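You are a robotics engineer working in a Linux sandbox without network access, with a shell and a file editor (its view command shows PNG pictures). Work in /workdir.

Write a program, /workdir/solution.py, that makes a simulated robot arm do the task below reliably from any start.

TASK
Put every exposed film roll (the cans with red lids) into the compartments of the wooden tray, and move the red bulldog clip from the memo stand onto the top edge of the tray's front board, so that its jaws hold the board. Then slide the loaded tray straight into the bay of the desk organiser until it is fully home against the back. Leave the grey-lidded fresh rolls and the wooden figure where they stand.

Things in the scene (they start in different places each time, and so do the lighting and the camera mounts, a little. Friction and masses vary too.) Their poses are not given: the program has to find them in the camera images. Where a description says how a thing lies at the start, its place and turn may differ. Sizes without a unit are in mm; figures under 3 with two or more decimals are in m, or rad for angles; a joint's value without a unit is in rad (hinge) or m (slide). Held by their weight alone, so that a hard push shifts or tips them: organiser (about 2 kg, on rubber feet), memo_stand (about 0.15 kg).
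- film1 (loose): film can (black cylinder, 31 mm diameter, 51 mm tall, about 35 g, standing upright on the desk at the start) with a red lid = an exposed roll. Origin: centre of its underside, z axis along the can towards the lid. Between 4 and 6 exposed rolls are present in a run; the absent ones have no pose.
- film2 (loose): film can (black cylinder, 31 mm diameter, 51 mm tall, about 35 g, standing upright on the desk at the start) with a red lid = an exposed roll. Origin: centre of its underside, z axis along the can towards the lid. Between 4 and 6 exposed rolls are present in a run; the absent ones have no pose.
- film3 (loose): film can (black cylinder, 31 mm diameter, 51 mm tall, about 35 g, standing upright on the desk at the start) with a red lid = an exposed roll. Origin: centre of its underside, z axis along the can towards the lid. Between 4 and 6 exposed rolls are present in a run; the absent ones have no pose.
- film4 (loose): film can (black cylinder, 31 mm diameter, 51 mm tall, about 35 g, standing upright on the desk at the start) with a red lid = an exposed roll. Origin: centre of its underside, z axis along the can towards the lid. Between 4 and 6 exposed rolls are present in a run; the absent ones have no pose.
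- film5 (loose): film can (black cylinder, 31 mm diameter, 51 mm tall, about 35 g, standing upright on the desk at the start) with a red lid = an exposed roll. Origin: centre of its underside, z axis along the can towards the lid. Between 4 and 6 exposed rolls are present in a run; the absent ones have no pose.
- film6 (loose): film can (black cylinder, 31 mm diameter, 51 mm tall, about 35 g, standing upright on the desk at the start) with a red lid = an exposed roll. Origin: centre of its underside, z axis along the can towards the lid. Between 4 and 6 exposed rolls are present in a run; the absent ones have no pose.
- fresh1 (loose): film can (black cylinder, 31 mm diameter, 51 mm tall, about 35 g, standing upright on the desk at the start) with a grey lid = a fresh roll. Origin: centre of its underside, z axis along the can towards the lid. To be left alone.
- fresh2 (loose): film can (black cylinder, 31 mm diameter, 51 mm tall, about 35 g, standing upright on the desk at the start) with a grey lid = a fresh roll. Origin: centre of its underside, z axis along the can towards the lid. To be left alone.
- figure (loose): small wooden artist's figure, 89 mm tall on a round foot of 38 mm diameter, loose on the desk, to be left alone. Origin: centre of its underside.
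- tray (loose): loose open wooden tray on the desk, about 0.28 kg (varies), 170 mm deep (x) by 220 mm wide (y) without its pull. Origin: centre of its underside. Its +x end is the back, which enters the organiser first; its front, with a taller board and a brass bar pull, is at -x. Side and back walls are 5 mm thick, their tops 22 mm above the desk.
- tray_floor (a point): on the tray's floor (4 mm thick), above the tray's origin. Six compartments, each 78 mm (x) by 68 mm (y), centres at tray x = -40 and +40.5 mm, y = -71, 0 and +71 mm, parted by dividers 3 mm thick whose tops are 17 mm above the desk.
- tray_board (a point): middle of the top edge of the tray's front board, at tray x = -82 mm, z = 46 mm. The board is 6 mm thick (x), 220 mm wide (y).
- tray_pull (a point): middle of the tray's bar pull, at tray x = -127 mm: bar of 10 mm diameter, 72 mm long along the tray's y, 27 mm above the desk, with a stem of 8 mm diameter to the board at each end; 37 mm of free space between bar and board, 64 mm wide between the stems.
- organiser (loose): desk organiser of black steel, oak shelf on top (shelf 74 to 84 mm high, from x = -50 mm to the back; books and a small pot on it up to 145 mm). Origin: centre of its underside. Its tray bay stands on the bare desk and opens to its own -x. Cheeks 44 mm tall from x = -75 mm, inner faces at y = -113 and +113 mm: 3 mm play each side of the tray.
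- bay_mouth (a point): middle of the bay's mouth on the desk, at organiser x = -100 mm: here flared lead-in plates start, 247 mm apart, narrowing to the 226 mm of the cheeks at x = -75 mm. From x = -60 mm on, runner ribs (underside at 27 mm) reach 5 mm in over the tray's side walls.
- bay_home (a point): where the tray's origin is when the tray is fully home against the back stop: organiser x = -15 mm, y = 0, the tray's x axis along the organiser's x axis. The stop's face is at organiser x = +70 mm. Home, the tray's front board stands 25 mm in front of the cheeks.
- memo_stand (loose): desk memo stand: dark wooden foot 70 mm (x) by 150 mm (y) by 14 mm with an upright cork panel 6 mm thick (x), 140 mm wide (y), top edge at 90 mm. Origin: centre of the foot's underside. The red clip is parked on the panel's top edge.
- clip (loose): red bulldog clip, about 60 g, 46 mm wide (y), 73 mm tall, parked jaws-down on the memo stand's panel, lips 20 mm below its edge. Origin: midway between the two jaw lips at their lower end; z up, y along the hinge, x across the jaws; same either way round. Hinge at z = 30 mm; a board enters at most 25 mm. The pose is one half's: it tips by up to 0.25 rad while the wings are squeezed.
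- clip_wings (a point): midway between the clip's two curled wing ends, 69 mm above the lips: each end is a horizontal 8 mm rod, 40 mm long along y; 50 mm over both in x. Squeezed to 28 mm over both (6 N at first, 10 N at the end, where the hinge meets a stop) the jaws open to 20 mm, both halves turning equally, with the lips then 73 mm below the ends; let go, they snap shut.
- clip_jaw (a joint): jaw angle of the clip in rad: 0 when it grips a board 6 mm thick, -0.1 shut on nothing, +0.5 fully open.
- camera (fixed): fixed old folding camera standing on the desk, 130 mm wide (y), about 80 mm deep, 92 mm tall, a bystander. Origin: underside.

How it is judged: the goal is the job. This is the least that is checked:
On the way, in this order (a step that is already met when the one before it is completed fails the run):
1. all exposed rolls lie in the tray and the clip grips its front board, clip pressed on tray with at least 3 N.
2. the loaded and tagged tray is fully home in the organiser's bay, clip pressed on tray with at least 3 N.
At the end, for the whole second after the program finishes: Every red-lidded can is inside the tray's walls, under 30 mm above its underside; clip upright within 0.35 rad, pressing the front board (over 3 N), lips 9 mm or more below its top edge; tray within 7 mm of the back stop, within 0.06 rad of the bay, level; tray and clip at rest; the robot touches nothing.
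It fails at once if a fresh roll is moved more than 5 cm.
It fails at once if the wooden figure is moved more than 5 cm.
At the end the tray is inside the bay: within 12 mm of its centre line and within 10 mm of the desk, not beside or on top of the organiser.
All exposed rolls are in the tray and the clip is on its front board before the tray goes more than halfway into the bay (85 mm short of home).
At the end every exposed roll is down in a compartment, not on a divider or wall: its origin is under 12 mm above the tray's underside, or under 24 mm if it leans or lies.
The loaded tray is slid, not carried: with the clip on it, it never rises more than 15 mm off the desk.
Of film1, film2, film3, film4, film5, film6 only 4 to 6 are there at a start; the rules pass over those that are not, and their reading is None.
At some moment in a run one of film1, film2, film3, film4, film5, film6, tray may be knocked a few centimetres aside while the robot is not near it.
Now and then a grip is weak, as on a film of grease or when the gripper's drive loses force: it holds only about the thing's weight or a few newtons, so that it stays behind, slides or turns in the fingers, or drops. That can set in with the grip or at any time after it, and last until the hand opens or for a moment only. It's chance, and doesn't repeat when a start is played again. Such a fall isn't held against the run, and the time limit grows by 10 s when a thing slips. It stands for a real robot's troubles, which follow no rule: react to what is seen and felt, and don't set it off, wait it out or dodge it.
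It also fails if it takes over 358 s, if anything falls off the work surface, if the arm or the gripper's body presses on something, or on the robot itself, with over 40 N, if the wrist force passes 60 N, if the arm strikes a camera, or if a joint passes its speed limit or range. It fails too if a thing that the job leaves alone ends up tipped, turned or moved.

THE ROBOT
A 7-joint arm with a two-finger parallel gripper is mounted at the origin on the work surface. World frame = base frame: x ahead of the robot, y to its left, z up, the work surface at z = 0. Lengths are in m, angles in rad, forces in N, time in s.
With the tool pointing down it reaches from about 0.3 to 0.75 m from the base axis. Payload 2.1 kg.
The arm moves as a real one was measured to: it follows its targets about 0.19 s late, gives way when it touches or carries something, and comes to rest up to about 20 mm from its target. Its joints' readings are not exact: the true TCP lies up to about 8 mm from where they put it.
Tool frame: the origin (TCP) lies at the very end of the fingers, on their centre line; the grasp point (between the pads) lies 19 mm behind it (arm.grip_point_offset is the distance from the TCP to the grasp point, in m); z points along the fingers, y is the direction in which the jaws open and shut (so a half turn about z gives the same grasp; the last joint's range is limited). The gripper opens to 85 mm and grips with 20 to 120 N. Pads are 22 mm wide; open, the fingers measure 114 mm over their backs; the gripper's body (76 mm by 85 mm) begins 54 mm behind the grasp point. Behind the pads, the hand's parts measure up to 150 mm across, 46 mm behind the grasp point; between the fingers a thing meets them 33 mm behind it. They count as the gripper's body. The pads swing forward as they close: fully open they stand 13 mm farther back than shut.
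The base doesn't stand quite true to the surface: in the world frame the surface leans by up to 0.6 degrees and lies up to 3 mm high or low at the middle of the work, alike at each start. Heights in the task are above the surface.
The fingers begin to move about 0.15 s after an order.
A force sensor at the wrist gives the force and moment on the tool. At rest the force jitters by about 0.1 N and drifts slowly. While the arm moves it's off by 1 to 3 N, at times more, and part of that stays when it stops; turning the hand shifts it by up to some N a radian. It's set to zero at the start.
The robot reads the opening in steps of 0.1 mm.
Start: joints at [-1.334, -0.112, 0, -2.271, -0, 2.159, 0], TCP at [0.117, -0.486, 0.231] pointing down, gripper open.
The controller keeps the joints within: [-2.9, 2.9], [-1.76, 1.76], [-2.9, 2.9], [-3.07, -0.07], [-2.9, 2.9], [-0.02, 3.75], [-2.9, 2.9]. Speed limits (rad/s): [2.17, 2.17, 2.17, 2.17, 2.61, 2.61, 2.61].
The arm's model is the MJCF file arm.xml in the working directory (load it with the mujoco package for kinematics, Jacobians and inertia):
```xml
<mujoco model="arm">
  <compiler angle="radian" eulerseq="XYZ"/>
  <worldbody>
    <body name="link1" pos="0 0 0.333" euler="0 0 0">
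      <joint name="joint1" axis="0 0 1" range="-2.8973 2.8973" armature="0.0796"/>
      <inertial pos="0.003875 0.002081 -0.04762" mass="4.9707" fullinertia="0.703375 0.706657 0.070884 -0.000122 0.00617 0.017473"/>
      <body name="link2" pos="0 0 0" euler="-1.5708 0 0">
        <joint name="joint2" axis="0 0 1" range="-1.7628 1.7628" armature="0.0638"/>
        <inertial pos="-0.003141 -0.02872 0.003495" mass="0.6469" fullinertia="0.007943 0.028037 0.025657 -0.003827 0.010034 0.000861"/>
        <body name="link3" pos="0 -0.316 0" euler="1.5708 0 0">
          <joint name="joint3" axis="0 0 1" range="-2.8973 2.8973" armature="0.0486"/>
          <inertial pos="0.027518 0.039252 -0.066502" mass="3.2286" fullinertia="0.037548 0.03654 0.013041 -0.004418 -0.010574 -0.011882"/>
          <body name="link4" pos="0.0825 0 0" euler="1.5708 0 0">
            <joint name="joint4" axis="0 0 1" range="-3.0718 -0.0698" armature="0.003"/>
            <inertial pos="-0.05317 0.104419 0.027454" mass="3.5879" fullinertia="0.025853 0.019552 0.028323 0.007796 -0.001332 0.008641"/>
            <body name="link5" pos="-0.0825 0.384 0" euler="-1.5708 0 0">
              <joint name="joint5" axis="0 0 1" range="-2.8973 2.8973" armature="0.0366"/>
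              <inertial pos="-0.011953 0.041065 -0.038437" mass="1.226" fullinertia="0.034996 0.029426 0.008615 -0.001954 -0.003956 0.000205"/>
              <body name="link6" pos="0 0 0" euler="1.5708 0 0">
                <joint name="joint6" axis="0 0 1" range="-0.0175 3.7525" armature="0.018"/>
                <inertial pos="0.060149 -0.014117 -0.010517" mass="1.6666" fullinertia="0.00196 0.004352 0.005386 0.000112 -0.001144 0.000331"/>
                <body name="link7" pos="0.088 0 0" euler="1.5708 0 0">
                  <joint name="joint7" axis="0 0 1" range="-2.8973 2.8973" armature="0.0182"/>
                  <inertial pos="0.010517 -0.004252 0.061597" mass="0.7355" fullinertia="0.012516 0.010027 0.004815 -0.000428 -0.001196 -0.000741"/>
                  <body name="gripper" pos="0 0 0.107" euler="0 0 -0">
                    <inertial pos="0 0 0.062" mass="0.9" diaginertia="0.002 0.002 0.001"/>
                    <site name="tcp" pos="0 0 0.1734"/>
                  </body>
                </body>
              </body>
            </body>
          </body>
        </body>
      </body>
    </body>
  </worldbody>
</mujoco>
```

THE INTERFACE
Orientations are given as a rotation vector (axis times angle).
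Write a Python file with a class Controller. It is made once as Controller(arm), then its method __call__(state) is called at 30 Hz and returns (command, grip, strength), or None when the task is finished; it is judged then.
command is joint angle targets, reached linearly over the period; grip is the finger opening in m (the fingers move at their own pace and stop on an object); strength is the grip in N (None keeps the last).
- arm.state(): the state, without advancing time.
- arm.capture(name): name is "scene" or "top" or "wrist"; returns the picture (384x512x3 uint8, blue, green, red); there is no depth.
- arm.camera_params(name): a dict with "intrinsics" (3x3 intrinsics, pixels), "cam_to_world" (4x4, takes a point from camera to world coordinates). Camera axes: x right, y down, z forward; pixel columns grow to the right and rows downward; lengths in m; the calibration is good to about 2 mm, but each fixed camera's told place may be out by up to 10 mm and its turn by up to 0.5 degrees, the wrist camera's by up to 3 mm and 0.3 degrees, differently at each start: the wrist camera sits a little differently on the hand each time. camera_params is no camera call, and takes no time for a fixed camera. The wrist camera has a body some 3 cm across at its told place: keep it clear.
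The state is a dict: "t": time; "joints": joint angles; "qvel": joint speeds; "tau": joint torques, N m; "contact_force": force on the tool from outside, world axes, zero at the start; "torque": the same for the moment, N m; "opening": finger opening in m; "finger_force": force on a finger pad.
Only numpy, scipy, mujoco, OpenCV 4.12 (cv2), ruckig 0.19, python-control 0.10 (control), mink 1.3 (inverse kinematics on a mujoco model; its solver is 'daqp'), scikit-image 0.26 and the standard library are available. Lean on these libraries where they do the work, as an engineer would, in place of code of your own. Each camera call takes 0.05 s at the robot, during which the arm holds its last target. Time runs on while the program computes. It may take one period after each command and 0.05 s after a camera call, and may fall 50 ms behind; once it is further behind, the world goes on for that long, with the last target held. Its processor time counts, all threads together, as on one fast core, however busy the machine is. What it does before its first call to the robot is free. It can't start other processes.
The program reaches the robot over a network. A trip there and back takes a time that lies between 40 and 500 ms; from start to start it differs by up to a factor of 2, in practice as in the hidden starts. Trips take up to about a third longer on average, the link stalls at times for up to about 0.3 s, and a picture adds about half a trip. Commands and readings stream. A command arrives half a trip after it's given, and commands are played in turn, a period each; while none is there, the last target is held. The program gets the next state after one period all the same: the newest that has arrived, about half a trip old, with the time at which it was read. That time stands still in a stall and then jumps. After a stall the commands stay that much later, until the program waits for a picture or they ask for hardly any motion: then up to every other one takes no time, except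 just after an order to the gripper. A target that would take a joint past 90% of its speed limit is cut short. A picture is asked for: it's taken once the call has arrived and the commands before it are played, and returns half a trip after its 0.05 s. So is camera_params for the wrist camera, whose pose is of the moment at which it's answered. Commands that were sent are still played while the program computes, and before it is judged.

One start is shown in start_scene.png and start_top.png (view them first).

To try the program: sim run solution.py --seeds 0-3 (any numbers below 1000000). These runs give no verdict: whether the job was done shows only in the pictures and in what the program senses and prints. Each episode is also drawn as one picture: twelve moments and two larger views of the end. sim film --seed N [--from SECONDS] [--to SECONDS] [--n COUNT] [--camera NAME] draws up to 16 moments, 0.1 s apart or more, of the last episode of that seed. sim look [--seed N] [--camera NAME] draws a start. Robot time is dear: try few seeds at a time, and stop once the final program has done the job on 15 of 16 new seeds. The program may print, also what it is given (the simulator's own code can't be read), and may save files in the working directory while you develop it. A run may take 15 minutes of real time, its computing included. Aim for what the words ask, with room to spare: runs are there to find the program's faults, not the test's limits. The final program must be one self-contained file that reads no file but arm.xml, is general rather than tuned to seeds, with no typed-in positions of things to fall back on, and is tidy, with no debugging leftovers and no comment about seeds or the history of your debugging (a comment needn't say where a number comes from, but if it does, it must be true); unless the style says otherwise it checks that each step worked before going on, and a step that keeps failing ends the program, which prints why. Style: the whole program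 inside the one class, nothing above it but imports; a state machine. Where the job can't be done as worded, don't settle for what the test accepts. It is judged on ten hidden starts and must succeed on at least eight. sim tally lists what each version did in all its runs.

```bash
cd /workdir; ls -la; sim --help; nproc; python -V
```

View /workdir/start_scene.png

View /workdir/start_top.png

```text
total 540
drwxr-xr-x  3 agent agent   4096 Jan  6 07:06 .
drwxr-xr-x 23 root  root    4096 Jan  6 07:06 ..
-rw-r--r--  1 agent agent   2535 Jan  1  1970 arm.xml
drwxr-xr-x  2 agent agent   4096 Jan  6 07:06 pics
-rw-r--r--  1 agent agent 294177 Jan  1  1970 start_scene.png
-rw-r--r--  1 agent agent 238726 Jan  1  1970 start_top.png
usage: sim [-h] {run,look,film,tally} ...

positional arguments:
  {run,look,film,tally}

options:
  -h, --help            show this help message and exit
4
Python 3.13.15
```

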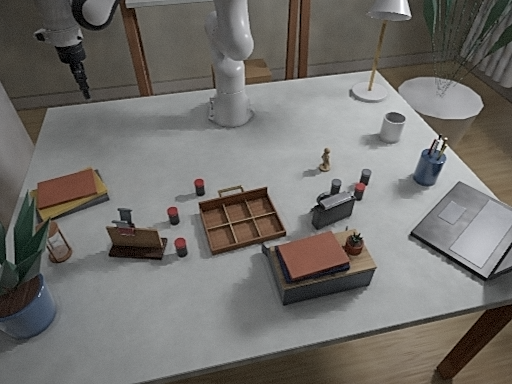

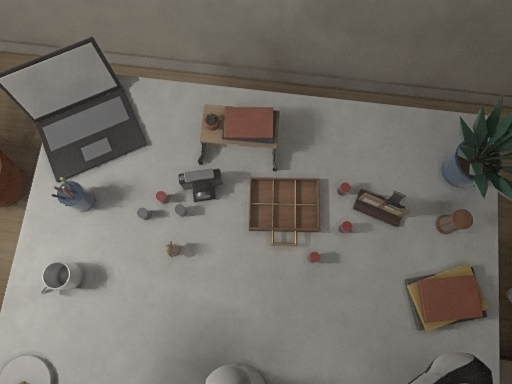

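```bash
cd /workdir; for c in run look film tally; do sim $c --help; done; ls pics; which sim; sim tally
```

```bash
cd /workdir; python -c "
import cv2
for n in ['scene','top']:
    im=cv2.imread(f'start_{n}.png')
    c=im[130:320,80:400] if n=='scene' else im[90:280,120:440]
    cv2.imwrite(f'/tmp/z_{n}.png',cv2.resize(c,None,fx=4,fy=4,interpolation=cv2.INTER_CUBIC))
"; pip list 2>/dev/null
```

View /tmp/z_scene.png

View /tmp/z_top.png

```text
usage: sim run [-h] [--seeds SEEDS] [--film] program

positional arguments:
  program

options:
  -h, --help     show this help message and exit
  --seeds SEEDS
  --film
usage: sim look [-h] [--seed SEED] [--camera CAMERA]

options:
  -h, --help       show this help message and exit
  --seed SEED
  --camera CAMERA
usage: sim film [-h] [--seed SEED] [--from START] [--to STOP] [--n N]
                [--camera CAMERA]

options:
  -h, --help       show this help message and exit
  --seed SEED
  --from START
  --to STOP
  --n N
  --camera CAMERA
usage: sim tally [-h] [program]

positional arguments:
  program

options:
  -h, --help  show this help message and exit
/bin/sim
no runs yet
```

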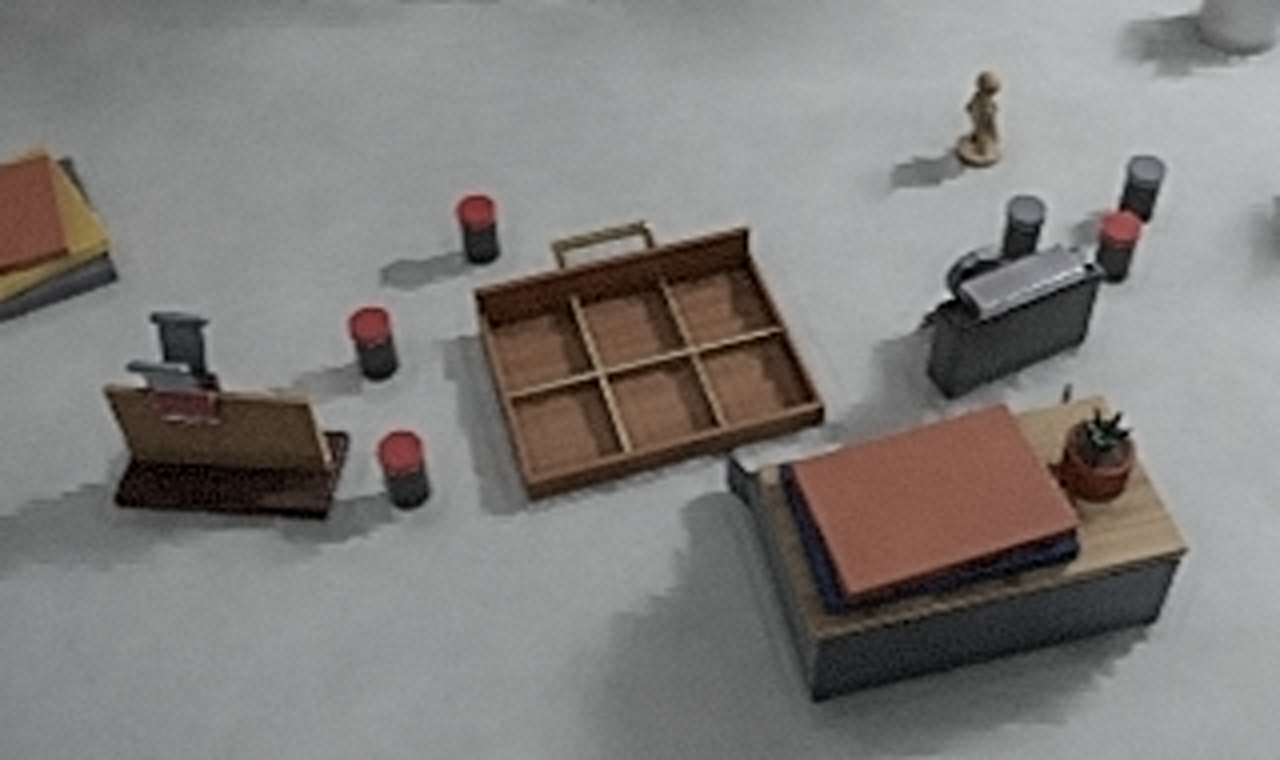

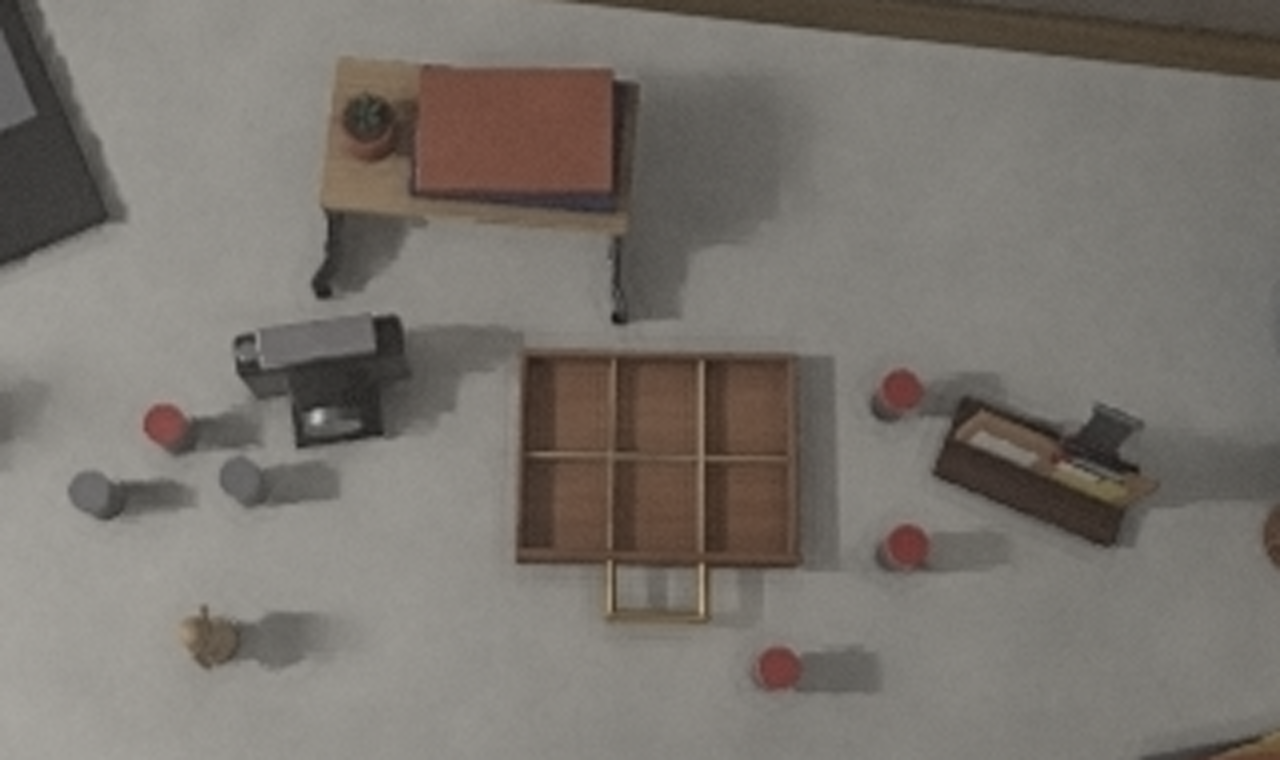

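```bash
cd /workdir; time sim look --seed 1 --camera top; sim look --seed 1 --camera wrist;sim look --seed 1; ls pics
```

```text
picture: /workdir/pics/look_1.png
picture: /workdir/pics/look_2.png
picture: /workdir/pics/look_3.png
look_1.png
look_2.png
look_3.png

real	0m3.857s
user	0m0.046s
sys	0m0.012s
```

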